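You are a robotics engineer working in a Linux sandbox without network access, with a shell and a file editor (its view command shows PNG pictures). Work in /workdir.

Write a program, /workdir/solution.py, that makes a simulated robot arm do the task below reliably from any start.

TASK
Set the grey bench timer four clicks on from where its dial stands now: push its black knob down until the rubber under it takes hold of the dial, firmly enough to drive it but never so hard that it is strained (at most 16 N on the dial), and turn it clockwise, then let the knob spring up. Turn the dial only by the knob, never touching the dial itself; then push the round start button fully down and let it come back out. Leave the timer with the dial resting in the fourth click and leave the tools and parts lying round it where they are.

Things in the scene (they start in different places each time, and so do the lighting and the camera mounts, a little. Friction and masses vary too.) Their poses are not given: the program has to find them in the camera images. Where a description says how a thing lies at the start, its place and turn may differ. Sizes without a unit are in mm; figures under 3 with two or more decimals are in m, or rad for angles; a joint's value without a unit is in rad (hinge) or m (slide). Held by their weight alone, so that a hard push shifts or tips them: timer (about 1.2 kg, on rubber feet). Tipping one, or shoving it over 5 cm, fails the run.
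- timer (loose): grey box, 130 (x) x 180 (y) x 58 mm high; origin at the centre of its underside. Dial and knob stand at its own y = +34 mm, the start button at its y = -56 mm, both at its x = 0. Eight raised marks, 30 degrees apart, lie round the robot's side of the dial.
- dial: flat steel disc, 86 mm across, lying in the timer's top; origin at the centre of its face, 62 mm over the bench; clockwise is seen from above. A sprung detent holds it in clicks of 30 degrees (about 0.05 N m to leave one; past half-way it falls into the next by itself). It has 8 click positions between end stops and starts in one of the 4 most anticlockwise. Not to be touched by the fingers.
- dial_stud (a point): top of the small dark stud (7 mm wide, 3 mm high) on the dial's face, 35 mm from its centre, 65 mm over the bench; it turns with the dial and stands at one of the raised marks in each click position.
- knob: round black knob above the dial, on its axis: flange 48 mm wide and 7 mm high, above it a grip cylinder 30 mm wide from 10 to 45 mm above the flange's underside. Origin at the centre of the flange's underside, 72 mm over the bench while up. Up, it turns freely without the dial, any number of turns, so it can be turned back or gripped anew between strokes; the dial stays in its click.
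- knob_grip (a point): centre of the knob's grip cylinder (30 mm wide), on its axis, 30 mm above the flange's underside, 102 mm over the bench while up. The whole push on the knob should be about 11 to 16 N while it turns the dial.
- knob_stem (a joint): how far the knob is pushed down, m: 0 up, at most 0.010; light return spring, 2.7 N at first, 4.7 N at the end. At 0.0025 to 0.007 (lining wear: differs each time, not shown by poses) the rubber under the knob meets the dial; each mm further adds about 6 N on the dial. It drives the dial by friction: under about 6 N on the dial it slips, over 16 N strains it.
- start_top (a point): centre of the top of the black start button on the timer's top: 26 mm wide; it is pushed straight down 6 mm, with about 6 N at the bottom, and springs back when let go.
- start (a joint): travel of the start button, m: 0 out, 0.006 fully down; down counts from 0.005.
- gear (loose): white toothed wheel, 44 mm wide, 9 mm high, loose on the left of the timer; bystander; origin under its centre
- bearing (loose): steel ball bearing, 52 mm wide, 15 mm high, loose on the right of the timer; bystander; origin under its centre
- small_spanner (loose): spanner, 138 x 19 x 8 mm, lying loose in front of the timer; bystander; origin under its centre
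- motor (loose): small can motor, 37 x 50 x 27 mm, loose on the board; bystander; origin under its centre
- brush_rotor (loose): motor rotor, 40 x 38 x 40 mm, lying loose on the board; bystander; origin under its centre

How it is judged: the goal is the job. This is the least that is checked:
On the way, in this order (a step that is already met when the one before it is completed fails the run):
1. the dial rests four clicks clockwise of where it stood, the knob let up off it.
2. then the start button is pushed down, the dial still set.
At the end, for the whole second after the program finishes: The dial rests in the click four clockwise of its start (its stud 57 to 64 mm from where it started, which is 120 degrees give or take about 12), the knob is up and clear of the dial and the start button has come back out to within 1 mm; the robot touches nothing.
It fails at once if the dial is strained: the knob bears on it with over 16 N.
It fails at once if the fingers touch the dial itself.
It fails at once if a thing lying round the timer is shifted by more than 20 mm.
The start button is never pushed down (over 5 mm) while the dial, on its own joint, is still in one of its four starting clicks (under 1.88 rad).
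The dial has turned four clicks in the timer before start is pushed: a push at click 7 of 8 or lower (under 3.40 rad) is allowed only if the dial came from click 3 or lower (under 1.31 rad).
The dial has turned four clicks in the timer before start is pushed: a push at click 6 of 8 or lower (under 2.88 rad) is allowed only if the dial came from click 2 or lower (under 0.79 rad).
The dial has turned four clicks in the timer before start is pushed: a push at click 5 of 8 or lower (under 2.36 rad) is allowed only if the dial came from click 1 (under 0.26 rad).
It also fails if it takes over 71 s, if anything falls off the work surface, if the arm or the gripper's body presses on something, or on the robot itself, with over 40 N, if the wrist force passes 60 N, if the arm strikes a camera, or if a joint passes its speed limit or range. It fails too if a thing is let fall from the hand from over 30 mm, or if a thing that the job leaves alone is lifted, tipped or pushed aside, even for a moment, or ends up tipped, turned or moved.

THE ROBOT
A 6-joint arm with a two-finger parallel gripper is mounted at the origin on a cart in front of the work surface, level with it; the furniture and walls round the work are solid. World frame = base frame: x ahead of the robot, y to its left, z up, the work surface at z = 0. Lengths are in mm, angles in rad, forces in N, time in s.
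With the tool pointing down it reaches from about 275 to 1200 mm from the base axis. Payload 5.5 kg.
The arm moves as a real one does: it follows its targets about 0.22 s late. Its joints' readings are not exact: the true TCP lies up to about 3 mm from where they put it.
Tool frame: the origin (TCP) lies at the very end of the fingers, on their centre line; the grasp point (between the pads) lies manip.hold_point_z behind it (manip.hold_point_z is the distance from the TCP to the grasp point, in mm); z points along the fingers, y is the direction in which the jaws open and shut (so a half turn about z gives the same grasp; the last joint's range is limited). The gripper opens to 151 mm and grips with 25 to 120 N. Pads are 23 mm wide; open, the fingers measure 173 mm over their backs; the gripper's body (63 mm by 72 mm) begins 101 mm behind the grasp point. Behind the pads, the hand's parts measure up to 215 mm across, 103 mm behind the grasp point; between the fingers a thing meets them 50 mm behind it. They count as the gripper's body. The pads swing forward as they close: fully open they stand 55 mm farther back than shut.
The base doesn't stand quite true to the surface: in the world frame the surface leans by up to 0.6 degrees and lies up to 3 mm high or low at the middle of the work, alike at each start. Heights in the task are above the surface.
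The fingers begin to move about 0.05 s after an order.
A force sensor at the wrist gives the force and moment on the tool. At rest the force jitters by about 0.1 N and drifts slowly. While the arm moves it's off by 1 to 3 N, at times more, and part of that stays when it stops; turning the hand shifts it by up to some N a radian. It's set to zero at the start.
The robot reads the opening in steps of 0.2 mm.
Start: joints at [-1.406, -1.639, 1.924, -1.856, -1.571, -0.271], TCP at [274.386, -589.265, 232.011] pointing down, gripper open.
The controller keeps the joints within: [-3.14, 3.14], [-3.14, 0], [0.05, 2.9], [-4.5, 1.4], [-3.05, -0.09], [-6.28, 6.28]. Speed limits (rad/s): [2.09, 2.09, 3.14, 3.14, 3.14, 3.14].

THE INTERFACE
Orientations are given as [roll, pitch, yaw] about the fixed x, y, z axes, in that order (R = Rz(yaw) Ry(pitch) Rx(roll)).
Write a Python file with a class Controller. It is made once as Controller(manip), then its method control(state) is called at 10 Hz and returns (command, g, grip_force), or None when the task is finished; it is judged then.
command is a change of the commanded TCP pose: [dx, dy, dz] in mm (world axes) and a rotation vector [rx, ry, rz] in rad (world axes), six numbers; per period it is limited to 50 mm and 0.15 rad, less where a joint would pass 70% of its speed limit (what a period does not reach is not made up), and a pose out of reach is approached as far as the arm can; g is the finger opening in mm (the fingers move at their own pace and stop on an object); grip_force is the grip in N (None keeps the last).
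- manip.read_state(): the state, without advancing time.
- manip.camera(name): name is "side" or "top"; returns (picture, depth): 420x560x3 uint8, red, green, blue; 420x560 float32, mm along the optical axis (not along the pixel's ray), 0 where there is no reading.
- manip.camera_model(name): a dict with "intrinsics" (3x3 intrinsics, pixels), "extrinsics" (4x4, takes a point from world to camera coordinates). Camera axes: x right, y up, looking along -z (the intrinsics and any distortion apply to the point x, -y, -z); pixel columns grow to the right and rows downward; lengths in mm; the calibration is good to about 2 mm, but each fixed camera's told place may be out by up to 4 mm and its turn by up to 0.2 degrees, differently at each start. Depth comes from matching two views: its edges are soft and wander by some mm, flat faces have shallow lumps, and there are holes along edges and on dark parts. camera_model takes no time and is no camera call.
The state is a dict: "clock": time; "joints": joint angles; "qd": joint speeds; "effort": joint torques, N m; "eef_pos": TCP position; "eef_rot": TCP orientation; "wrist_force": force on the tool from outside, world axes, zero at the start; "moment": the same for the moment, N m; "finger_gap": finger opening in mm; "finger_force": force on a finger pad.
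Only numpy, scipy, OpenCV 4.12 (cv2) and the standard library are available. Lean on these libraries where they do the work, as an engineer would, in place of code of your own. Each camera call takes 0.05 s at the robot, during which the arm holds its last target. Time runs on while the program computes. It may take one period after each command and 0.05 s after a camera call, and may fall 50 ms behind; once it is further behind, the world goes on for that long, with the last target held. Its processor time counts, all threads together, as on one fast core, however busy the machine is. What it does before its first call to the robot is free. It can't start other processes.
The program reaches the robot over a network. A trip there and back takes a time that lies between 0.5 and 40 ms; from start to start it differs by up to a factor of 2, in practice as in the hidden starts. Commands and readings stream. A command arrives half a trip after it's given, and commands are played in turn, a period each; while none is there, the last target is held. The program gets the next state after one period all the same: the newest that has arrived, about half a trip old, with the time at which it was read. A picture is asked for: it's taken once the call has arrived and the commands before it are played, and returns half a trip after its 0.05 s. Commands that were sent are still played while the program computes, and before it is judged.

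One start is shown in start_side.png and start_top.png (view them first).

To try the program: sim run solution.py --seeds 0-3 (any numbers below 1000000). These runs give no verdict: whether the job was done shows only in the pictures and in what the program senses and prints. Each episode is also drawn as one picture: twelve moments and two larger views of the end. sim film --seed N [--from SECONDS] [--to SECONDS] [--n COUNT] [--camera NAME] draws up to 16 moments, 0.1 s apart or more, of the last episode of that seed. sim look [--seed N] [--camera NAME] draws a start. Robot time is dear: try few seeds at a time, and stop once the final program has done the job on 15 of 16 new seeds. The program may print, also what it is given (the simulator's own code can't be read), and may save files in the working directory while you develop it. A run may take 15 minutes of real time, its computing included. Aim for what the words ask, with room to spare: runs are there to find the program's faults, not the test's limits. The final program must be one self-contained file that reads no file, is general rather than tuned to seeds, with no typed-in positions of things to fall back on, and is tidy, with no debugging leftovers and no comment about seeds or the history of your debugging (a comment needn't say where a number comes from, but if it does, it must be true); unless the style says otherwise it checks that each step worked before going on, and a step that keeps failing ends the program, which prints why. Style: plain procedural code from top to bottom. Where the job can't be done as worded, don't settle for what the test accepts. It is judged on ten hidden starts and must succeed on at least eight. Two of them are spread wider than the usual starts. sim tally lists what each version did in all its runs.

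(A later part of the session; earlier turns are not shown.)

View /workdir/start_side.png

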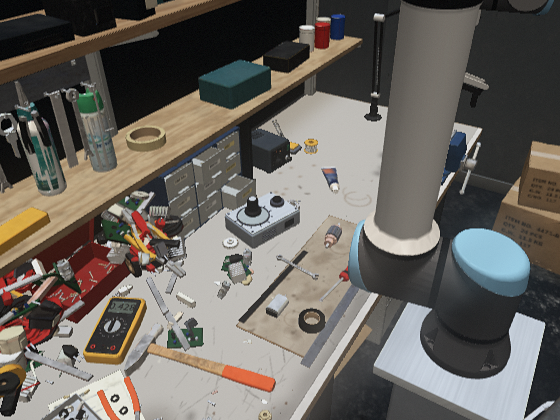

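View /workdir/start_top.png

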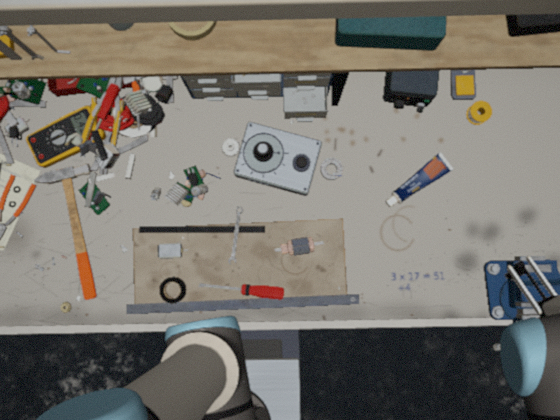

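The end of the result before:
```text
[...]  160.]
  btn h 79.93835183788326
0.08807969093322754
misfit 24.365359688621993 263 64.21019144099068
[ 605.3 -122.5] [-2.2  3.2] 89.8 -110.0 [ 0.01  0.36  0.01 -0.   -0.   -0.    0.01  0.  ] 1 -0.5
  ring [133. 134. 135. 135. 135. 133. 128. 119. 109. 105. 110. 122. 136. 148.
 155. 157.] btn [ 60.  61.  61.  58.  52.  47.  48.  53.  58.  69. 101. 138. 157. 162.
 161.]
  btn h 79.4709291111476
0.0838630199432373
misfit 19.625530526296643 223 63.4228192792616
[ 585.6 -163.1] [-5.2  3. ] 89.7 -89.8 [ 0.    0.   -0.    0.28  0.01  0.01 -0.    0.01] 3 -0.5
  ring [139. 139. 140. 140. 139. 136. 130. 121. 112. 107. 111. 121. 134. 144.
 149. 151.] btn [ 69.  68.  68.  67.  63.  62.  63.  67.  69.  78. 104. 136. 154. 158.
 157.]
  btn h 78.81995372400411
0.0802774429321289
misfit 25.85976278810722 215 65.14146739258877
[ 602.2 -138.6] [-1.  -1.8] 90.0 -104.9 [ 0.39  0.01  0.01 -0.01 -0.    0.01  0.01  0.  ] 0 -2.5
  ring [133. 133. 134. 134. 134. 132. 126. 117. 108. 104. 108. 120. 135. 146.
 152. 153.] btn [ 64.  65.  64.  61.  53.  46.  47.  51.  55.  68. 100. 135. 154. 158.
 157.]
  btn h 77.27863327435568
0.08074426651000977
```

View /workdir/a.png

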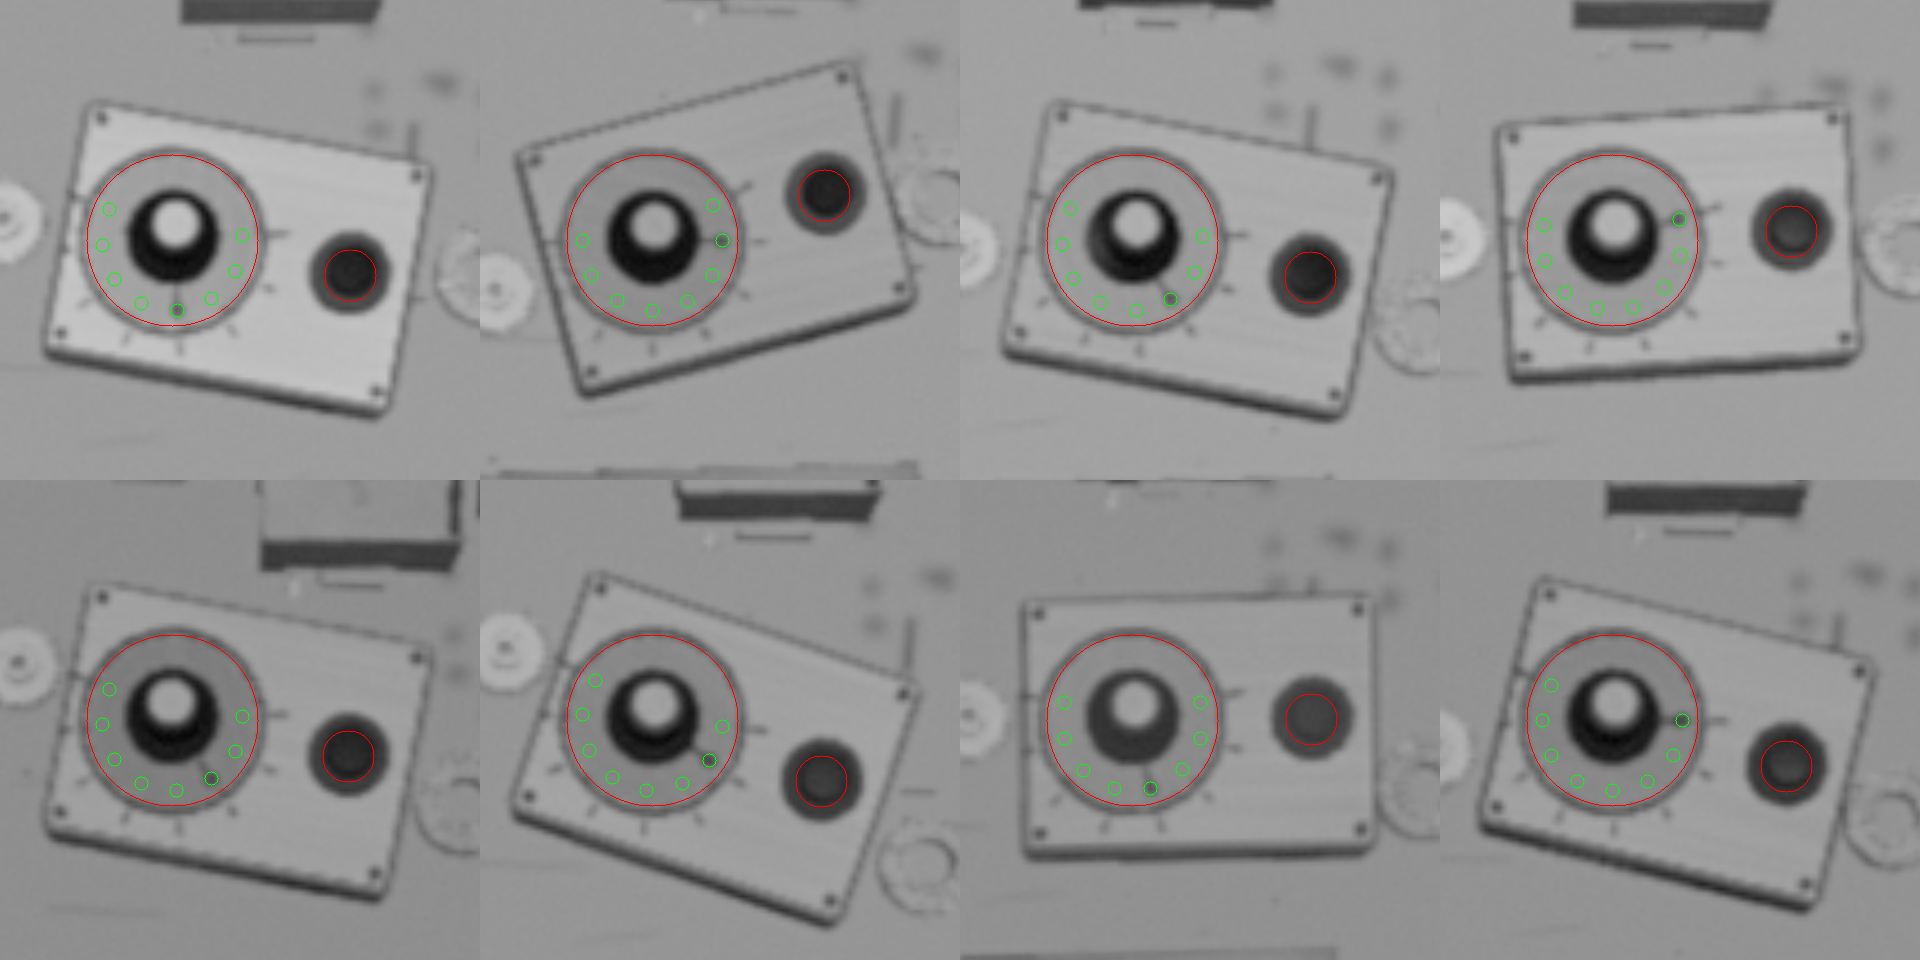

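```bash
cd /workdir; cat > exp1.py <<'E'
import numpy as np, sys
from scipy.spatial.transform import Rotation
exec(open('/workdir/perc.py').read())
class Arm: pass
def hold(arm, n=1):
    out=[]
    for _ in range(n):
        arm.state = yield np.zeros(6), arm.gap, arm.grip
        out.append(arm.state['wrist_force'])
    return np.mean(out,0)
def step(arm, pos, yaw):
    d=np.r_[pos-arm.pos,0,0,yaw-arm.yaw]; arm.pos=np.array(pos,float); arm.yaw=yaw
    arm.state = yield d, arm.gap, arm.grip
def move(arm,pos,yaw,T):
    p0,y0=arm.pos.copy(),arm.yaw; n=int(round(T*10))
    for i in range(1,n+1):
        s=(1-np.cos(np.pi*i/n))/2
        yield from step(arm,p0+s*(np.array(pos)-p0),y0+s*(yaw-y0))
def feel(arm):
    axis=unit(arm.yaw+np.pi/2)
    yield from hold(arm,4)
    f0=yield from hold(arm,2)
    while arm.gap>26:
        arm.gap-=1.0
        f=(yield from hold(arm))-f0
        if abs(f[:2]@axis)>1.0 or arm.state['finger_force']>3: break
    g=arm.state['finger_gap']
    yield from hold(arm,3)
    off=np.sign(f[:2]@axis)*(g-30)/2
    print('feel',g,f,off)
    return off*axis
def job(manip,arm):
    grey, model, dial, button, marks, face=read_timer(manip)
    arm.gap=60; arm.tag='go'
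    yield from move(arm,np.r_[dial-[60,0],190],np.radians(30),3)
    yield from move(arm,np.r_[dial,140],np.radians(30),1)
    arm.tag='down'
    yield from move(arm,np.r_[dial,89],np.radians(30),1.5)
    for yaw,g in ((30,56),(-60,56),(30,36)):
        arm.tag='turn'
        arm.gap=g if g>40 else 44
        yield from move(arm,arm.pos,np.radians(yaw),1.3)
        arm.gap=g
        arm.tag='feel'
        off=yield from feel(arm)
        arm.gap+=4
        yield from move(arm,arm.pos+np.r_[off,0],arm.yaw,.5)
    print('offset',arm.pos[:2]-dial)
    arm.gap=36
    yield from move(arm,arm.pos,np.radians(60),.6)
    yield from hold(arm,4)
    arm.tag='grip'
    for g in range(35,26,-1):
        arm.gap=g; yield from hold(arm)
    arm.gap=20
    yield from hold(arm,4)
    f0=yield from hold(arm,3)
    z0=arm.pos[2]
    arm.tag='push'
    for i in range(30):
        f=arm.state['wrist_force'][2]-f0[2]
        z=arm.state['eef_pos'][2]-(13.5-f)/7
        yield from step(arm,np.r_[arm.pos[:2],np.clip(z,arm.pos[2]-.5,arm.pos[2]+.5)],arm.yaw)
    arm.tag='twist'
    yield from move(arm,arm.pos,np.radians(-60),4)
    yield from hold(arm,6)
    arm.tag='up'
    yield from move(arm,np.r_[arm.pos[:2],z0],arm.yaw,1)
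    yield from hold(arm,5)
    arm.gap=50; arm.tag='open'
    yield from hold(arm,6)
    c=arm.pos[:2].copy()
    arm.tag='away'
    yield from move(arm,np.r_[c,160],arm.yaw,1)
    yield from move(arm,np.r_[c+[-130,-230],190],0,1.5)
    arm.gap=0
    yield from hold(arm,4)
    _,_,d2,b2,_,_=read_timer(manip)
    b=b2+c-dial
    yield from move(arm,np.r_[b,140],0,1.5)
    yield from move(arm,np.r_[b,92],0,1)
    yield from hold(arm,4)
    f0=yield from hold(arm,3)
    arm.tag='btn'
    for i in range(60):
        f=arm.state['wrist_force'][2]-f0[2]
        if f>9: break
        yield from step(arm,arm.pos-[0,0,.5 if f<1.5 else .25],0)
    yield from hold(arm,5)
    arm.tag='end'
    yield from move(arm,np.r_[b,140],0,1)
    yield from hold(arm,4)
class Controller:
    def __init__(s,manip):
        s.m=manip; s.g=None; s.log=open('/workdir/log.txt','w')
    def control(s,st):
        if s.g is None:
            a=s.a=Arm(); a.state=st; a.pos=np.array(st['eef_pos']); a.yaw=st['eef_rot'][2]; a.gap=150; a.grip=25
            s.g=job(s.m,a); return next(s.g)
        a=s.a
        np.set_printoptions(precision=2,suppress=True,linewidth=250,floatmode='fixed')
        print('%.2f'%st['clock'],a.tag,'z%.2f'%a.pos[2],st['eef_pos'],'%.1f %.1f'%(np.degrees(a.yaw),np.degrees(st['eef_rot'][2])),'F',st['wrist_force'],'M',(st['moment']*1000).astype(int),'g %.1f %.1f %.1f'%(a.gap,st['finger_gap'],st['finger_force']),file=s.log,flush=True)
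        try: return s.g.send(st)
        except StopIteration: return None
E
time sim run exp1.py --seeds 0; awk 'NR>30 || NR%5==0' log.txt | head -230; ls pics
```

```bash
cd /workdir; tail -n +255 log.txt
```

```text
seed 0: ran (45.62 s, 0.12 s of it while the program computed)
  peaks (forces smoothed over 0.04 s; joint_speed as a share of its limit): {'wrist_N': 21.32, 'joint_speed': 0.48}
  printed:
    misfit 13.832042951408084 196 61.17552770128998
    [ 601.4 -131.7] [-2.5  2.8] 90.5 -101.3 [ 0.01  0.   -0.01  0.31  0.    0.    0.   -0.  ] 3 -0.5
      ring [159. 160. 160. 161. 161. 159. 153. 143. 132. 126. 129. 142. 160. 175.
     183. 186.] btn [ 38.  38.  39.  37.  34.  38.  49.  62.  70.  85. 122. 163. 184. 189.
     187.]
      btn h 76.78357796746457
    feel 33.408 [-0.86  0.93  1.69] 1.7040000000000006
    feel 32.256 [-1.51 -0.97  1.83] -1.1280000000000001
    feel 30.336000000000002 [ 0.93 -1.83  1.07] -0.16800000000000104
    offset [-1.74  0.77]
    misfit 14.537493252787499 184 61.396653425710156
    [ 601.30 -131.80] [-3.50  4.80] 90.4 -101.2 [-0.00  0.00  0.00 -0.01  0.31  0.00  0.01  0.00] 4 0.5
      ring [170.00 170.00 171.00 172.00 172.00 169.00 163.00 153.00 142.00 135.00 139.00 153.00 171.00 186.00 194.00 198.00] btn [ 42.00  44.00  43.00  41.00  38.00  41.00  54.00  68.00  77.00  92.00 131.00 174.00 195.00 200.00 198.00]
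      btn h 76.19849357771989
seed 0 drawn, picture: /workdir/pics/film_9_0.png
1 run
0.89 go z229.19 [ 280.21 -579.37  231.10] -58.7 -63.0 F [-0.60 -0.86 -0.90] M [-81  48   6] g 60.0 86.2 0.0
1.39 go z221.50 [ 315.07 -520.46  225.79] -41.3 -50.7 F [-0.48  0.38 -0.25] M [-52  51   5] g 60.0 59.9 0.0
1.89 go z211.00 [ 374.98 -418.98  216.47] -17.5 -29.6 F [ 0.50 -0.10  0.30] M [-19  38   5] g 60.0 59.9 0.0
2.39 go z200.50 [ 443.50 -301.93  205.63] 6.2 -5.3 F [-1.05 -0.75 -0.50] M [23 29 18] g 60.0 59.9 0.0
2.89 go z192.81 [ 502.16 -200.45  196.31] 23.6 15.8 F [-0.64 -1.05  0.45] M [54  3  5] g 60.0 59.9 0.0
3.39 go z190.00 [ 535.72 -141.72  190.93] 30.0 27.9 F [-0.99 -0.30  0.13] M [67  2  9] g 60.0 59.9 0.0
3.49 go z188.78 [ 538.52 -136.77  190.46] 30.0 29.0 F [-0.71  0.21 -0.23] M [61 31 17] g 60.0 59.9 0.0
3.59 go z185.23 [ 540.44 -134.00  189.93] 30.0 29.5 F [-1.12 -0.13  0.08] M [29 52 17] g 60.0 59.9 0.0
3.69 go z179.69 [ 542.76 -132.73  188.59] 30.0 29.8 F [-1.26 -0.64  0.30] M [ 16 108  26] g 60.0 59.9 0.0
3.79 go z172.73 [ 546.54 -132.20  185.69] 30.0 29.9 F [-1.24 -0.81  0.51] M [  0 109   0] g 60.0 59.9 0.0
3.89 go z165.00 [ 552.15 -131.99  181.20] 30.0 30.0 F [-1.00 -0.46 -0.12] M [-3 80 14] g 60.0 59.9 0.0
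3.99 go z157.27 [ 559.38 -131.93  175.26] 30.0 30.0 F [-1.23  0.05  0.59] M [-8 96 11] g 60.0 59.9 0.0
4.09 go z150.31 [ 567.67 -131.91  168.36] 30.0 30.0 F [-0.83 -0.81  0.26] M [-13  55  14] g 60.0 59.9 0.0
4.19 go z144.77 [ 576.29 -131.89  161.16] 30.0 30.0 F [-0.36 -1.18  0.05] M [-14  24  17] g 60.0 59.9 0.0
4.29 go z141.22 [ 584.38 -131.87  154.32] 30.0 30.0 F [-0.81 -0.45 -0.10] M [-12   3  24] g 60.0 59.9 0.0
4.39 go z140.00 [ 591.19 -131.82  148.53] 30.0 30.0 F [-0.91 -0.11 -0.39] M [-19 -39   1] g 60.0 59.9 0.0
4.49 down z139.44 [ 596.08 -131.76  144.42] 30.0 30.0 F [-0.50 -0.18 -0.36] M [ -1 -13  12] g 60.0 59.9 0.0
4.59 down z137.80 [ 598.93 -131.73  141.85] 30.0 30.0 F [-0.44 -0.52 -0.44] M [-18   0  17] g 60.0 59.9 0.0
4.69 down z135.13 [ 600.32 -131.72  140.13] 30.0 30.0 F [-0.95 -0.77  0.14] M [-20  21   7] g 60.0 59.9 0.0
4.79 down z131.56 [ 600.95 -131.72  138.30] 30.0 30.0 F [-0.96 -0.63 -0.00] M [-19  50   4] g 60.0 59.9 0.0
4.89 down z127.25 [ 601.24 -131.75  135.90] 30.0 30.0 F [-0.75 -0.56  0.23] M [ 1 46  9] g 60.0 59.9 0.0
4.99 down z122.38 [ 601.36 -131.75  132.73] 30.0 30.0 F [-0.47 -0.62  0.22] M [-12  44  -2] g 60.0 59.9 0.0
5.09 down z117.17 [ 601.40 -131.75  128.83] 30.0 30.0 F [-1.05 -0.49 -0.28] M [-19  46  18] g 60.0 59.9 0.0
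5.19 down z111.83 [ 601.42 -131.75  124.33] 30.0 30.0 F [-1.09 -1.21  0.08] M [-17  46   0] g 60.0 59.9 0.0
5.29 down z106.62 [ 601.41 -131.74  119.42] 30.0 30.0 F [-0.59 -0.82 -0.08] M [-5 48  3] g 60.0 59.9 0.0
5.39 down z101.75 [ 601.41 -131.74  114.30] 30.0 30.0 F [-1.02 -0.21 -0.25] M [-12  36  15] g 60.0 59.9 0.0
5.49 down z97.44 [ 601.40 -131.74  109.20] 30.0 30.0 F [-0.90 -0.81  0.29] M [-27  28  -2] g 60.0 59.9 0.0
5.59 down z93.87 [ 601.40 -131.74  104.35] 30.0 30.0 F [-1.28 -0.29  0.18] M [-14  40   0] g 60.0 59.9 0.0
5.69 down z91.20 [ 601.38 -131.73   99.93] 30.0 30.0 F [-0.71 -0.56  0.33] M [-8 34  8] g 60.0 59.9 0.0
5.79 down z89.56 [ 601.36 -131.71   96.12] 30.0 30.0 F [-0.70 -0.89  0.15] M [-6 25  3] g 60.0 59.9 0.0
5.89 down z89.00 [ 601.34 -131.69   93.13] 30.0 30.0 F [-0.79 -0.89  0.14] M [-5 36  2] g 60.0 59.9 0.0
5.99 turn z89.00 [ 601.32 -131.70   91.08] 30.0 30.0 F [-0.53 -0.26 -0.09] M [-11  32  16] g 56.0 58.6 0.0
6.09 turn z89.00 [ 601.33 -131.69   89.93] 30.0 30.0 F [-0.72 -0.36 -0.22] M [-15  29  -4] g 56.0 56.1 0.0
6.19 turn z89.00 [ 601.35 -131.70   89.41] 30.0 30.0 F [-0.81 -0.53 -0.15] M [-13  27   3] g 56.0 56.1 0.0
6.29 turn z89.00 [ 601.36 -131.70   89.18] 30.0 30.0 F [-0.87 -0.63 -0.07] M [-19  35  18] g 56.0 56.1 0.0
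6.39 turn z89.00 [ 601.36 -131.72   89.08] 30.0 30.0 F [-0.73 -0.56 -0.03] M [-17  50   6] g 56.0 56.1 0.0
6.49 turn z89.00 [ 601.37 -131.72   89.03] 30.0 30.0 F [-0.74 -0.45 -0.11] M [-21  34  14] g 56.0 56.1 0.0
6.59 turn z89.00 [ 601.36 -131.71   89.02] 30.0 30.0 F [-0.76 -0.39 -0.06] M [-12  31  17] g 56.0 56.1 0.0
6.69 turn z89.00 [ 601.37 -131.72   89.02] 30.0 30.0 F [-0.78 -0.45  0.03] M [-14  28  16] g 56.0 56.1 0.0
6.79 turn z89.00 [ 601.37 -131.72   89.01] 30.0 30.0 F [-0.73 -0.43  0.04] M [ 0 51 10] g 56.0 56.1 0.0
6.89 turn z89.00 [ 601.37 -131.72   89.00] 30.0 30.0 F [-0.74 -0.52  0.14] M [-14  46   1] g 56.0 56.1 0.0
6.99 turn z89.00 [ 601.37 -131.72   89.01] 30.0 30.0 F [-0.67 -0.39  0.03] M [-9 41  6] g 56.0 56.1 0.0
7.09 turn z89.00 [ 601.37 -131.71   89.01] 30.0 30.0 F [-0.85 -0.39 -0.05] M [-8 43  0] g 56.0 56.1 0.0
7.19 turn z89.00 [ 601.37 -131.72   89.01] 30.0 30.0 F [-0.71 -0.44  0.04] M [-10  44   0] g 56.0 56.1 0.0
7.29 feel z89.00 [ 601.36 -131.71   89.00] 30.0 30.0 F [-0.83 -0.33 -0.07] M [-1 29 24] g 56.0 56.1 0.0
7.39 feel z89.00 [ 601.37 -131.71   89.00] 30.0 30.0 F [-0.79 -0.44  0.05] M [-18  34   7] g 56.0 56.1 0.0
7.49 feel z89.00 [ 601.37 -131.71   89.01] 30.0 30.0 F [-0.78 -0.43  0.01] M [-14  41   6] g 56.0 56.1 0.0
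7.59 feel z89.00 [ 601.37 -131.72   89.02] 30.0 30.0 F [-0.76 -0.46 -0.00] M [-10  28   7] g 56.0 56.1 0.0
7.69 feel z89.00 [ 601.38 -131.73   89.01] 30.0 30.0 F [-0.63 -0.38 -0.06] M [-9 48 16] g 56.0 56.1 0.0
7.79 feel z89.00 [ 601.37 -131.71   89.01] 30.0 30.0 F [-0.72 -0.43 -0.09] M [ 0 37 16] g 56.0 56.1 0.0
7.89 feel z89.00 [ 601.37 -131.72   89.01] 30.0 30.0 F [-0.69 -0.47 -0.03] M [-9 24 13] g 55.0 55.3 0.0
7.99 feel z89.00 [ 601.36 -131.71   89.00] 30.0 30.0 F [-0.73 -0.52 -0.07] M [-15  46  -3] g 54.0 54.3 0.0
8.09 feel z89.00 [ 601.37 -131.72   89.00] 30.0 30.0 F [-0.75 -0.36  0.03] M [-15  36  14] g 53.0 53.4 0.0
8.19 feel z89.00 [ 601.38 -131.72   89.02] 30.0 30.0 F [-0.70 -0.39  0.09] M [-17  37   6] g 52.0 52.2 0.0
8.29 feel z89.00 [ 601.36 -131.71   89.00] 30.0 30.0 F [-0.73 -0.40 -0.09] M [-7 34 15] g 51.0 51.3 0.0
8.39 feel z89.00 [ 601.37 -131.72   89.01] 30.0 30.0 F [-0.77 -0.51  0.00] M [-11  37   2] g 50.0 50.3 0.0
8.49 feel z89.00 [ 601.36 -131.71   89.00] 30.0 30.0 F [-0.66 -0.45 -0.04] M [-15  34  24] g 49.0 49.3 0.0
8.59 feel z89.00 [ 601.37 -131.71   89.00] 30.0 30.0 F [-0.72 -0.42 -0.02] M [-7 50 13] g 48.0 48.4 0.0
8.69 feel z89.00 [ 601.37 -131.71   89.01] 30.0 30.0 F [-0.78 -0.41  0.03] M [-13  29   6] g 47.0 47.2 0.0
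8.79 feel z89.00 [ 601.37 -131.72   89.01] 30.0 30.0 F [-0.71 -0.43 -0.02] M [-19  30  12] g 46.0 46.3 0.0
8.89 feel z89.00 [ 601.37 -131.72   89.01] 30.0 30.0 F [-0.78 -0.43  0.05] M [-4 30 12] g 45.0 45.3 0.0
8.99 feel z89.00 [ 601.37 -131.72   89.01] 30.0 30.0 F [-0.77 -0.42  0.05] M [-2 27  8] g 44.0 44.4 0.0
9.09 feel z89.00 [ 601.37 -131.72   89.01] 30.0 30.0 F [-0.84 -0.38  0.09] M [-2 33  3] g 43.0 43.4 0.0
9.19 feel z89.00 [ 601.37 -131.71   89.00] 30.0 30.0 F [-0.84 -0.51  0.07] M [-20  50   8] g 42.0 42.2 0.0
9.29 feel z89.00 [ 601.37 -131.71   89.01] 30.0 30.0 F [-0.68 -0.48 -0.06] M [-11  48  22] g 41.0 41.3 0.0
9.39 feel z89.00 [ 601.37 -131.72   89.01] 30.0 30.0 F [-0.83 -0.38  0.02] M [-14  29   0] g 40.0 40.3 0.0
9.49 feel z89.00 [ 601.37 -131.72   89.01] 30.0 30.0 F [-0.79 -0.49 -0.03] M [-12  31   2] g 39.0 39.4 0.0
9.59 feel z89.00 [ 601.37 -131.72   89.00] 30.0 30.0 F [-0.75 -0.46 -0.02] M [-14  39   0] g 38.0 38.4 0.0
9.69 feel z89.00 [ 601.37 -131.71   89.01] 30.0 30.0 F [-0.72 -0.36  0.02] M [-14  42   6] g 37.0 37.2 0.0
9.79 feel z89.00 [ 601.37 -131.72   89.01] 30.0 30.0 F [-0.80 -0.41 -0.01] M [-10  30   5] g 36.0 36.3 0.0
9.89 feel z89.00 [ 601.38 -131.72   89.03] 30.0 30.0 F [-0.83 -0.58 -0.03] M [-14  37  16] g 35.0 35.3 0.0
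9.99 feel z89.00 [ 601.37 -131.72   89.00] 30.0 30.0 F [-0.77 -0.45  0.02] M [-15  41  18] g 34.0 34.4 0.0
10.09 feel z89.00 [ 601.38 -131.71   89.02] 30.0 30.0 F [-1.54  0.53  1.62] M [439 342   8] g 33.0 33.4 0.7
10.19 feel z89.00 [ 601.34 -131.60   89.03] 30.0 30.0 F [-1.85  1.30  2.37] M [634 518  14] g 33.0 33.0 1.0
10.29 feel z89.00 [ 601.35 -131.60   89.04] 30.0 30.0 F [-1.89  1.05  2.17] M [631 503   7] g 33.0 33.0 1.0
10.39 feel z89.00 [ 601.34 -131.59   89.03] 30.0 30.0 F [-1.87  1.17  2.06] M [615 500  10] g 33.0 33.0 1.0
10.49 feel z89.00 [ 601.36 -131.62   89.03] 30.0 30.0 F [-0.99 -0.35  0.04] M [53 92 11] g 37.0 34.6 0.0
10.59 feel z89.00 [ 601.36 -131.68   89.02] 30.0 30.0 F [-0.68 -0.48  0.14] M [-24  47   7] g 37.0 37.1 0.0
10.69 feel z89.00 [ 601.27 -131.54   89.01] 30.0 30.0 F [-0.67 -0.53  0.25] M [-15  36   9] g 37.0 37.1 0.0
10.79 feel z89.00 [ 601.11 -131.28   89.01] 30.0 30.0 F [-1.02 -0.70  0.17] M [-2 42 15] g 37.0 37.1 0.0
10.89 feel z89.00 [ 600.92 -130.93   89.00] 30.0 30.0 F [-0.77 -0.58  0.26] M [-18  31  -1] g 37.0 37.1 0.0
10.99 turn z89.00 [ 600.73 -130.61   89.00] 28.7 30.0 F [-0.91 -0.41 -0.02] M [-13  57   7] g 56.0 38.4 0.0
11.09 turn z89.00 [ 600.62 -130.41   89.00] 24.8 29.7 F [-0.83 -0.72  0.07] M [-18  57   3] g 56.0 54.0 0.0
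11.19 turn z89.00 [ 600.57 -130.32   89.02] 18.7 28.3 F [-1.21 -0.28 -0.22] M [-2 42  8] g 56.0 56.1 0.0
11.29 turn z89.00 [ 600.54 -130.27   89.01] 10.6 25.1 F [-1.18 -0.77  0.01] M [-11  54  -5] g 56.0 56.1 0.0
11.39 turn z89.00 [ 600.53 -130.25   89.00] 1.0 20.0 F [-0.84 -0.62 -0.09] M [-11  36  17] g 56.0 56.1 0.0
11.49 turn z89.00 [ 600.52 -130.24   89.00] -9.6 13.2 F [-0.92 -0.04 -1.19] M [-11  42   1] g 56.0 56.1 0.0
11.59 turn z89.00 [ 600.52 -130.25   89.01] -20.4 5.5 F [-1.11 -0.01  0.23] M [-16  39   6] g 56.0 56.1 0.0
11.69 turn z89.00 [ 600.51 -130.23   89.00] -31.0 -2.7 F [-0.88 -1.06  0.76] M [ 3 37  7] g 56.0 56.1 0.0
11.79 turn z89.00 [ 600.51 -130.25   89.01] -40.6 -11.2 F [-0.98 -0.53  0.15] M [ 7 22  2] g 56.0 56.1 0.0
11.89 turn z89.00 [ 600.53 -130.24   89.01] -48.7 -19.7 F [-0.35 -0.95 -0.50] M [ 2 18 -7] g 56.0 56.1 0.0
11.99 turn z89.00 [ 600.52 -130.23   89.01] -54.8 -28.1 F [-0.34 -0.04 -0.09] M [ 3 38 -1] g 56.0 56.1 0.0
12.09 turn z89.00 [ 600.53 -130.24   89.01] -58.7 -35.9 F [ 0.13  0.14 -0.26] M [10 28 -2] g 56.0 56.1 0.0
12.19 turn z89.00 [ 600.52 -130.24   89.01] -60.0 -42.4 F [-0.27 -0.36  0.11] M [-4 20  2] g 56.0 56.1 0.0
12.29 feel z89.00 [ 600.51 -130.23   89.00] -60.0 -47.0 F [-0.22  0.22 -0.20] M [  5  25 -14] g 56.0 56.1 0.0
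12.39 feel z89.00 [ 600.52 -130.24   89.01] -60.0 -49.6 F [-0.51  0.25 -0.15] M [ 8 23 -6] g 56.0 56.1 0.0
12.49 feel z89.00 [ 600.51 -130.23   89.00] -60.0 -50.9 F [-0.16  0.39  0.09] M [-7 14  2] g 56.0 56.1 0.0
12.59 feel z89.00 [ 600.51 -130.23   89.01] -60.0 -51.4 F [-0.18  0.26  0.00] M [ 7 10  9] g 56.0 56.1 0.0
12.69 feel z89.00 [ 600.51 -130.23   89.00] -60.0 -51.7 F [-0.22  0.05 -0.00] M [-2 18 10] g 56.0 56.1 0.0
12.79 feel z89.00 [ 600.51 -130.24   89.01] -60.0 -51.8 F [-0.07  0.25  0.04] M [12 10  2] g 56.0 56.1 0.0
12.89 feel z89.00 [ 600.51 -130.25   89.00] -60.0 -51.8 F [-0.09  0.09  0.07] M [ 4 12 16] g 55.0 55.3 0.0
12.99 feel z89.00 [ 600.51 -130.25   89.01] -60.0 -51.8 F [-0.01  0.05  0.17] M [ 2 20  3] g 54.0 54.3 0.0
13.09 feel z89.00 [ 600.52 -130.24   89.01] -60.0 -51.8 F [-0.07  0.15  0.03] M [ 8 13  8] g 53.0 53.4 0.0
13.19 feel z89.00 [ 600.51 -130.24   89.01] -60.0 -51.8 F [ 0.03  0.14 -0.02] M [-5  4  2] g 52.0 52.2 0.0
13.29 feel z89.00 [ 600.52 -130.24   89.01] -60.0 -51.8 F [-0.10  0.14  0.05] M [ -5  16 -11] g 51.0 51.3 0.0
13.39 feel z89.00 [ 600.52 -130.24   89.01] -60.0 -51.8 F [0.06 0.08 0.11] M [5 3 0] g 50.0 50.3 0.0
13.49 feel z89.00 [ 600.52 -130.24   89.01] -60.0 -51.8 F [-0.13  0.11  0.03] M [20 16  9] g 49.0 49.3 0.0
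13.59 feel z89.00 [ 600.51 -130.23   89.00] -60.0 -51.8 F [-0.06  0.10  0.01] M [ 2 13  5] g 48.0 48.4 0.0
13.69 feel z89.00 [ 600.52 -130.25   89.01] -60.0 -51.8 F [0.01 0.19 0.13] M [ 9 28 -7] g 47.0 47.2 0.0
13.79 feel z89.00 [ 600.51 -130.24   89.01] -60.0 -51.8 F [-0.14  0.08  0.01] M [ 5 18  6] g 46.0 46.3 0.0
13.89 feel z89.00 [ 600.52 -130.24   89.01] -60.0 -51.8 F [ 0.00  0.11 -0.08] M [ 2 11  3] g 45.0 45.3 0.0
13.99 feel z89.00 [ 600.52 -130.23   89.01] -60.0 -51.8 F [-0.03  0.01  0.07] M [11  3 14] g 44.0 44.4 0.0
14.09 feel z89.00 [ 600.53 -130.24   89.01] -60.0 -51.8 F [-0.06  0.07 -0.02] M [ 4 -1 16] g 43.0 43.4 0.0
14.19 feel z89.00 [ 600.52 -130.24   89.01] -60.0 -51.8 F [-0.05  0.01  0.06] M [ 7  3 -3] g 42.0 42.2 0.0
14.29 feel z89.00 [ 600.52 -130.24   89.00] -60.0 -51.8 F [-0.04  0.17  0.01] M [13 11 17] g 41.0 41.3 0.0
14.39 feel z89.00 [ 600.51 -130.24   89.00] -60.0 -51.8 F [-0.10  0.14  0.04] M [ 7 11 -4] g 40.0 40.3 0.0
14.49 feel z89.00 [ 600.52 -130.24   89.01] -60.0 -51.8 F [-0.03  0.08 -0.01] M [ 9 14  4] g 39.0 39.4 0.0
14.59 feel z89.00 [ 600.52 -130.25   89.01] -60.0 -51.8 F [-0.07  0.17 -0.02] M [12 16  7] g 38.0 38.4 0.0
14.69 feel z89.00 [ 600.52 -130.24   89.01] -60.0 -51.8 F [-0.11  0.07  0.05] M [-8 16  1] g 37.0 37.2 0.0
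14.79 feel z89.00 [ 600.51 -130.24   89.00] -60.0 -51.8 F [-0.11  0.03  0.04] M [ 5 12 -1] g 36.0 36.3 0.0
14.89 feel z89.00 [ 600.52 -130.25   89.02] -60.0 -51.8 F [-0.11  0.08  0.16] M [12 21 -1] g 35.0 35.3 0.0
14.99 feel z89.00 [ 600.52 -130.24   89.01] -60.0 -51.8 F [0.04 0.09 0.05] M [ 4 14  5] g 34.0 34.4 0.0
15.09 feel z89.00 [ 600.52 -130.24   89.02] -60.0 -51.8 F [-0.13  0.09  0.09] M [ 0  4 -3] g 33.0 33.4 0.0
15.19 feel z89.00 [ 600.51 -130.24   89.00] -60.0 -51.8 F [-1.65 -0.83  1.85] M [-436  688    0] g 32.0 32.3 1.0
15.29 feel z89.00 [ 600.45 -130.39   89.06] -60.0 -51.9 F [-1.90 -1.03  1.61] M [-458  729   -4] g 32.0 32.1 1.1
15.39 feel z89.00 [ 600.45 -130.39   89.05] -60.0 -51.9 F [-1.87 -1.14  1.59] M [-463  712  -21] g 32.0 32.1 1.1
15.49 feel z89.00 [ 600.45 -130.39   89.06] -60.0 -51.9 F [-1.82 -1.13  1.53] M [-462  713    2] g 32.0 32.1 1.0
15.59 feel z89.00 [ 600.46 -130.36   89.05] -60.0 -51.9 F [-0.26 -0.14  0.16] M [-35  53   0] g 36.0 33.6 0.0
15.69 feel z89.00 [ 600.48 -130.28   89.01] -60.0 -51.8 F [-0.07  0.06  0.03] M [14 10  1] g 36.0 35.9 0.0
15.79 feel z89.00 [ 600.40 -130.35   89.02] -60.0 -51.8 F [ 0.12  0.22 -0.00] M [ 5 18  8] g 36.0 35.9 0.0
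15.89 feel z89.00 [ 600.22 -130.41   89.00] -60.0 -51.8 F [-0.00  0.13  0.02] M [ 0 16 -3] g 36.0 35.9 0.0
15.99 feel z89.00 [ 599.99 -130.54   89.01] -60.0 -51.8 F [-0.20  0.18  0.09] M [ 9  2 -7] g 36.0 35.9 0.0
16.09 turn z89.00 [ 599.78 -130.66   89.00] -58.7 -51.8 F [-0.09  0.23  0.16] M [19 24  7] g 44.0 37.4 0.0
16.19 turn z89.00 [ 599.66 -130.73   89.01] -54.8 -51.5 F [ 0.11  0.08 -0.14] M [  7   3 -11] g 44.0 44.0 0.0
16.29 turn z89.00 [ 599.59 -130.78   89.01] -48.7 -50.1 F [-0.04 -0.31 -0.01] M [15 13 -2] g 44.0 44.0 0.0
16.39 turn z89.00 [ 599.55 -130.79   89.00] -40.6 -47.0 F [-0.70 -0.54  0.13] M [-16  10   1] g 44.0 44.0 0.0
16.49 turn z89.00 [ 599.54 -130.79   89.00] -31.0 -41.8 F [-0.28  0.19  0.01] M [ -1  28 -12] g 44.0 44.0 0.0
16.59 turn z89.00 [ 599.55 -130.81   89.02] -20.4 -35.1 F [-0.82 -0.12 -0.38] M [ 9 28 -2] g 44.0 44.0 0.0
16.69 turn z89.00 [ 599.55 -130.81   89.02] -9.6 -27.3 F [-1.26  0.55  0.05] M [  5  40 -12] g 44.0 44.0 0.0
16.79 turn z89.00 [ 599.54 -130.80   89.01] 1.0 -19.1 F [-0.47  0.04 -0.08] M [ 1 36 15] g 44.0 44.0 0.0
16.89 turn z89.00 [ 599.54 -130.81   89.01] 10.6 -10.7 F [ 0.28 -0.33  0.17] M [10 35  8] g 44.0 44.0 0.0
16.99 turn z89.00 [ 599.54 -130.81   89.01] 18.7 -2.2 F [-0.51 -0.46  0.08] M [-9 14 -2] g 44.0 44.0 0.0
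17.09 turn z89.00 [ 599.53 -130.81   89.00] 24.8 6.3 F [-0.41 -0.56  0.50] M [-3 42 16] g 44.0 44.0 0.0
17.19 turn z89.00 [ 599.54 -130.80   89.01] 28.7 14.1 F [-0.54 -0.68 -0.03] M [-5 24 11] g 44.0 44.0 0.0
17.29 turn z89.00 [ 599.54 -130.80   89.00] 30.0 20.6 F [-1.12 -0.36 -0.02] M [-22  37  25] g 44.0 44.0 0.0
17.39 feel z89.00 [ 599.53 -130.81   89.01] 30.0 25.1 F [-0.66 -0.56 -0.20] M [-14  28  10] g 36.0 42.4 0.0
17.49 feel z89.00 [ 599.53 -130.81   89.01] 30.0 27.7 F [-0.69 -0.49 -0.34] M [-31  31  17] g 36.0 36.1 0.0
17.59 feel z89.00 [ 599.55 -130.79   89.00] 30.0 29.0 F [-0.90 -0.28 -0.29] M [-5 40 11] g 36.0 35.9 0.0
17.69 feel z89.00 [ 599.54 -130.80   89.01] 30.0 29.6 F [-1.04 -0.45 -0.17] M [-24  48  11] g 36.0 35.9 0.0
17.79 feel z89.00 [ 599.54 -130.80   89.01] 30.0 29.8 F [-0.95 -0.46 -0.03] M [-16  43   8] g 36.0 35.9 0.0
17.89 feel z89.00 [ 599.53 -130.80   89.00] 30.0 29.9 F [-0.91 -0.24 -0.01] M [-25  54  15] g 36.0 35.9 0.0
17.99 feel z89.00 [ 599.54 -130.80   89.01] 30.0 30.0 F [-0.84 -0.34 -0.00] M [-15  43  19] g 35.0 35.3 0.0
18.09 feel z89.00 [ 599.56 -130.79   89.02] 30.0 30.0 F [-0.94 -0.44  0.07] M [-9 39 -6] g 34.0 34.4 0.0
18.19 feel z89.00 [ 599.53 -130.81   89.00] 30.0 30.0 F [-0.85 -0.43  0.08] M [-5 44  9] g 33.0 33.4 0.0
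18.29 feel z89.00 [ 599.54 -130.80   89.01] 30.0 30.0 F [-0.80 -0.40 -0.05] M [-9 33  8] g 32.0 32.3 0.0
18.39 feel z89.00 [ 599.53 -130.80   89.00] 30.0 30.0 F [-0.82 -0.50  0.01] M [-21  33   1] g 31.0 31.3 0.0
18.49 feel z89.00 [ 599.55 -130.82   89.02] 30.0 30.0 F [ 0.00 -2.18  1.05] M [-771 -351   -7] g 30.0 30.3 1.2
18.59 feel z89.00 [ 599.63 -130.92   89.10] 30.0 30.0 F [-0.63 -1.26  0.46] M [-351  -59    0] g 30.0 30.1 4.4
18.69 feel z89.00 [ 599.62 -130.91   89.09] 30.0 30.0 F [-0.66 -1.29  0.35] M [-341  -57    2] g 30.0 30.1 4.4
18.79 feel z89.00 [ 599.63 -130.91   89.10] 30.0 30.0 F [-0.57 -1.34  0.34] M [-348  -60    5] g 30.0 30.1 4.4
18.89 feel z89.00 [ 599.61 -130.91   89.09] 30.0 30.0 F [-0.66 -0.58  0.17] M [-36  18   5] g 34.0 31.7 0.0
18.99 feel z89.00 [ 599.54 -130.81   89.01] 30.0 30.0 F [-0.80 -0.59  0.03] M [-12  45   2] g 34.0 34.0 0.0
19.09 feel z89.00 [ 599.55 -130.82   89.01] 30.0 30.0 F [-0.81 -0.61 -0.03] M [-13  33   9] g 34.0 34.0 0.0
19.19 feel z89.00 [ 599.56 -130.85   89.00] 30.0 30.0 F [-0.81 -0.48  0.02] M [-3 45 23] g 34.0 34.0 0.0
19.29 feel z89.00 [ 599.59 -130.88   89.01] 30.0 30.0 F [-0.85 -0.59 -0.03] M [-11  27   4] g 34.0 34.0 0.0
19.39 feel z89.00 [ 599.60 -130.91   89.01] 32.0 30.0 F [-0.81 -0.45  0.03] M [-11  36   6] g 36.0 35.1 0.0
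19.49 feel z89.00 [ 599.61 -130.93   89.00] 37.5 30.5 F [-0.63 -0.60  0.03] M [-11  25   0] g 36.0 35.9 0.0
19.59 feel z89.00 [ 599.62 -130.93   89.00] 45.0 32.6 F [-0.75 -0.23 -0.20] M [ 9 34 -5] g 36.0 35.9 0.0
19.69 feel z89.00 [ 599.61 -130.95   89.00] 52.5 36.8 F [-0.92 -0.82 -0.52] M [-13  27  16] g 36.0 35.9 0.0
19.79 feel z89.00 [ 599.63 -130.95   89.01] 58.0 42.6 F [-1.14 -0.60 -0.23] M [-24  57  12] g 36.0 35.9 0.0
19.89 feel z89.00 [ 599.63 -130.95   89.01] 60.0 48.9 F [-1.40 -1.13 -0.07] M [-21  39   3] g 36.0 35.9 0.0
19.99 feel z89.00 [ 599.62 -130.95   89.00] 60.0 54.0 F [-0.43 -0.87  0.19] M [-25  47  17] g 36.0 35.9 0.0
20.09 feel z89.00 [ 599.62 -130.95   89.00] 60.0 57.2 F [-0.43 -0.99 -0.19] M [-15  34  16] g 36.0 35.9 0.0
20.19 feel z89.00 [ 599.61 -130.94   89.00] 60.0 58.8 F [-0.70 -0.90  0.21] M [-26  46  25] g 36.0 35.9 0.0
20.29 feel z89.00 [ 599.61 -130.95   88.99] 60.0 59.5 F [-0.75 -0.92  0.05] M [-30  42  26] g 36.0 35.9 0.0
20.39 grip z89.00 [ 599.63 -130.95   89.01] 60.0 59.8 F [-0.71 -0.97  0.05] M [-38  35  11] g 35.0 35.3 0.0
20.49 grip z89.00 [ 599.62 -130.95   89.01] 60.0 59.9 F [-0.74 -0.97 -0.10] M [-28  22  12] g 34.0 34.4 0.0
20.59 grip z89.00 [ 599.62 -130.93   89.01] 60.0 60.0 F [-0.42 -1.01 -0.03] M [-20  23   7] g 33.0 33.4 0.0
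20.69 grip z89.00 [ 599.62 -130.95   89.00] 60.0 60.0 F [-0.48 -0.93  0.07] M [-25  34  15] g 32.0 32.3 0.0
20.79 grip z89.00 [ 599.62 -130.94   89.00] 60.0 60.0 F [-0.56 -1.04 -0.10] M [-35  36  11] g 31.0 31.3 0.0
20.89 grip z89.00 [ 599.61 -130.94   88.99] 60.0 60.0 F [-0.90 -0.87  0.47] M [ 11 104   9] g 30.0 30.3 0.8
20.99 grip z89.00 [ 599.65 -130.97   89.06] 60.0 60.0 F [-1.55 -0.49  2.56] M [181 391   9] g 29.0 29.6 14.4
21.09 grip z89.00 [ 599.67 -130.97   89.11] 60.0 60.0 F [-1.83 -0.25  2.69] M [218 544   1] g 28.0 29.2 24.9
21.19 grip z89.00 [ 599.67 -130.96   89.12] 60.0 60.0 F [-1.81 -0.29  2.68] M [225 523  10] g 27.0 29.2 24.9
21.29 grip z89.00 [ 599.66 -130.97   89.13] 60.0 60.0 F [-1.80 -0.21  2.61] M [238 543  17] g 20.0 29.2 24.9
21.39 grip z89.00 [ 599.67 -130.97   89.13] 60.0 60.0 F [-1.91 -0.25  2.73] M [226 539   5] g 20.0 29.2 24.9
21.49 grip z89.00 [ 599.66 -130.97   89.12] 60.0 60.0 F [-1.92 -0.20  2.67] M [215 530  -3] g 20.0 29.2 24.9
21.59 grip z89.00 [ 599.65 -130.96   89.11] 60.0 60.0 F [-1.87 -0.32  2.61] M [230 535   0] g 20.0 29.2 24.9
21.69 grip z89.00 [ 599.66 -130.96   89.11] 60.0 60.0 F [-1.92 -0.20  2.73] M [239 546   7] g 20.0 29.2 24.9
21.79 grip z89.00 [ 599.66 -130.96   89.12] 60.0 60.0 F [-1.87 -0.16  2.67] M [222 537   5] g 20.0 29.2 24.9
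21.89 grip z89.00 [ 599.66 -130.96   89.12] 60.0 60.0 F [-1.97 -0.16  2.57] M [225 541   5] g 20.0 29.2 24.9
21.99 push z88.50 [ 599.67 -130.96   89.12] 60.0 60.0 F [-1.84 -0.27  2.69] M [223 539  -9] g 20.0 29.2 24.9
22.09 push z88.00 [ 599.67 -130.96   89.01] 60.0 60.0 F [-1.97 -0.19  2.83] M [245 564  13] g 20.0 29.2 24.9
22.19 push z87.50 [ 599.66 -130.97   88.71] 60.0 60.0 F [-1.95 -0.09  2.71] M [238 552   5] g 20.0 29.2 24.9
22.29 push z87.00 [ 599.67 -130.97   88.30] 60.0 60.0 F [-2.08 -0.14  2.82] M [236 587   7] g 20.0 29.2 24.9
22.39 push z86.50 [ 599.66 -130.98   87.85] 60.0 60.0 F [-2.15 -0.04  2.91] M [234 588  14] g 20.0 29.2 24.9
22.49 push z86.00 [ 599.67 -130.97   87.36] 60.0 60.0 F [-2.24 -0.08  3.06] M [247 602   4] g 20.0 29.2 24.9
22.59 push z85.50 [ 599.67 -130.98   86.88] 60.0 60.0 F [-2.26 -0.14  3.39] M [244 625   3] g 20.0 29.2 24.9
22.69 push z85.06 [ 599.68 -130.97   86.39] 60.0 60.0 F [-2.29 -0.20  3.37] M [246 642  11] g 20.0 29.2 25.0
22.79 push z84.56 [ 599.68 -130.98   85.91] 60.0 60.0 F [-2.19 -0.11  3.28] M [251 655   8] g 20.0 29.2 25.0
22.89 push z84.07 [ 599.69 -130.99   85.44] 60.0 60.0 F [-2.16  0.20  3.59] M [259 672  13] g 20.0 29.2 25.0
22.99 push z83.64 [ 599.69 -130.99   84.97] 60.0 60.0 F [-2.51 -0.02  3.59] M [248 678 -11] g 20.0 29.2 25.0
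23.09 push z83.17 [ 599.69 -130.99   84.48] 60.0 60.0 F [-2.43 -0.23  3.80] M [262 700   1] g 20.0 29.2 25.0
23.19 push z82.72 [ 599.69 -130.98   84.03] 60.0 60.0 F [-2.65 -0.15  3.76] M [251 717   5] g 20.0 29.2 25.0
23.29 push z82.26 [ 599.68 -130.99   83.57] 60.0 60.0 F [-2.54  0.02  3.98] M [267 742  13] g 20.0 29.2 25.0
23.39 push z81.83 [ 599.70 -130.99   83.13] 60.0 60.0 F [-3.03  0.22  5.00] M [353 923   4] g 20.0 29.2 25.2
23.49 push z81.54 [ 599.73 -131.01   82.74] 60.0 60.0 F [-3.63  0.78  6.79] M [ 507 1222    3] g 20.0 29.2 25.4
23.59 push z81.41 [ 599.75 -131.01   82.40] 60.0 60.0 F [-4.12  0.79  8.38] M [ 635 1499    3] g 20.0 29.2 25.6
23.69 push z81.29 [ 599.77 -131.03   82.15] 60.0 60.0 F [-5.21  0.93  9.50] M [ 751 1744    1] g 20.0 29.2 25.7
23.79 push z81.20 [ 599.78 -131.04   81.97] 60.0 60.0 F [-5.37  1.25 10.32] M [ 839 1891  -23] g 20.0 29.2 25.8
23.89 push z81.13 [ 599.79 -131.03   81.83] 60.0 60.0 F [-5.61  1.36 10.80] M [ 876 2022    0] g 20.0 29.2 25.9
23.99 push z81.07 [ 599.81 -131.05   81.74] 60.0 60.0 F [-5.90  1.49 11.27] M [ 924 2103   -2] g 20.0 29.2 25.9
24.09 push z81.04 [ 599.80 -131.04   81.66] 60.0 60.0 F [-5.98  1.57 11.51] M [ 937 2171   -2] g 20.0 29.2 26.0
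24.19 push z81.00 [ 599.81 -131.06   81.62] 60.0 60.0 F [-6.11  1.61 11.80] M [ 962 2214   -2] g 20.0 29.2 26.0
24.29 push z81.00 [ 599.82 -131.05   81.58] 60.0 60.0 F [-6.13  1.61 11.95] M [ 991 2260    5] g 20.0 29.2 26.0
24.39 push z80.98 [ 599.81 -131.04   81.55] 60.0 60.0 F [-6.24  1.68 12.17] M [ 995 2281    2] g 20.0 29.2 26.0
24.49 push z80.98 [ 599.81 -131.04   81.53] 60.0 60.0 F [-6.22  1.69 12.23] M [1018 2296    2] g 20.0 29.2 26.0
24.59 push z80.97 [ 599.81 -131.06   81.52] 60.0 60.0 F [-6.25  1.70 12.47] M [1016 2300   -7] g 20.0 29.2 26.0
24.69 push z80.99 [ 599.83 -131.05   81.52] 60.0 60.0 F [-6.34  1.71 12.35] M [1022 2305  -11] g 20.0 29.2 26.0
24.79 push z80.98 [ 599.82 -131.05   81.51] 60.0 60.0 F [-6.37  1.63 12.36] M [1012 2307  -12] g 20.0 29.2 26.0
24.89 push z80.96 [ 599.82 -131.05   81.51] 60.0 60.0 F [-6.30  1.76 12.34] M [1024 2310   -5] g 20.0 29.2 26.0
24.99 twist z80.96 [ 599.82 -131.04   81.50] 59.8 60.0 F [-6.44  1.67 12.38] M [1026 2307    7] g 20.0 29.2 26.0
25.09 twist z80.96 [ 599.82 -131.05   81.50] 59.3 60.0 F [-6.37  1.81 12.30] M [1034 2312    6] g 20.0 29.2 26.0
25.19 twist z80.96 [ 599.82 -131.05   81.50] 58.3 59.8 F [-6.37  1.69 12.30] M [1022 2319   23] g 20.0 29.2 26.0
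25.29 twist z80.96 [ 599.82 -131.04   81.49] 57.1 59.3 F [-6.33  1.71 12.54] M [1018 2309   46] g 20.0 29.2 26.1
25.39 twist z80.96 [ 599.83 -131.05   81.50] 55.4 58.5 F [-6.35  1.82 12.44] M [1043 2274   28] g 20.0 29.2 26.0
25.49 twist z80.96 [ 599.83 -131.05   81.50] 53.5 57.4 F [-5.98  1.94 12.54] M [ 998 2273   60] g 20.0 29.2 26.0
25.59 twist z80.96 [ 599.83 -131.06   81.49] 51.2 55.9 F [-5.94  1.61 12.30] M [1010 2250   60] g 20.0 29.2 26.0
25.69 twist z80.96 [ 599.84 -131.06   81.51] 48.5 54.1 F [-6.84  1.77 12.60] M [1021 2244   32] g 20.0 29.2 26.0
25.79 twist z80.96 [ 599.83 -131.05   81.50] 45.6 52.0 F [-6.36  1.92 12.23] M [1000 2219   43] g 20.0 29.2 26.0
film_9_0.png

real	1m41.412s
user	0m0.026s
sys	0m0.018s
```

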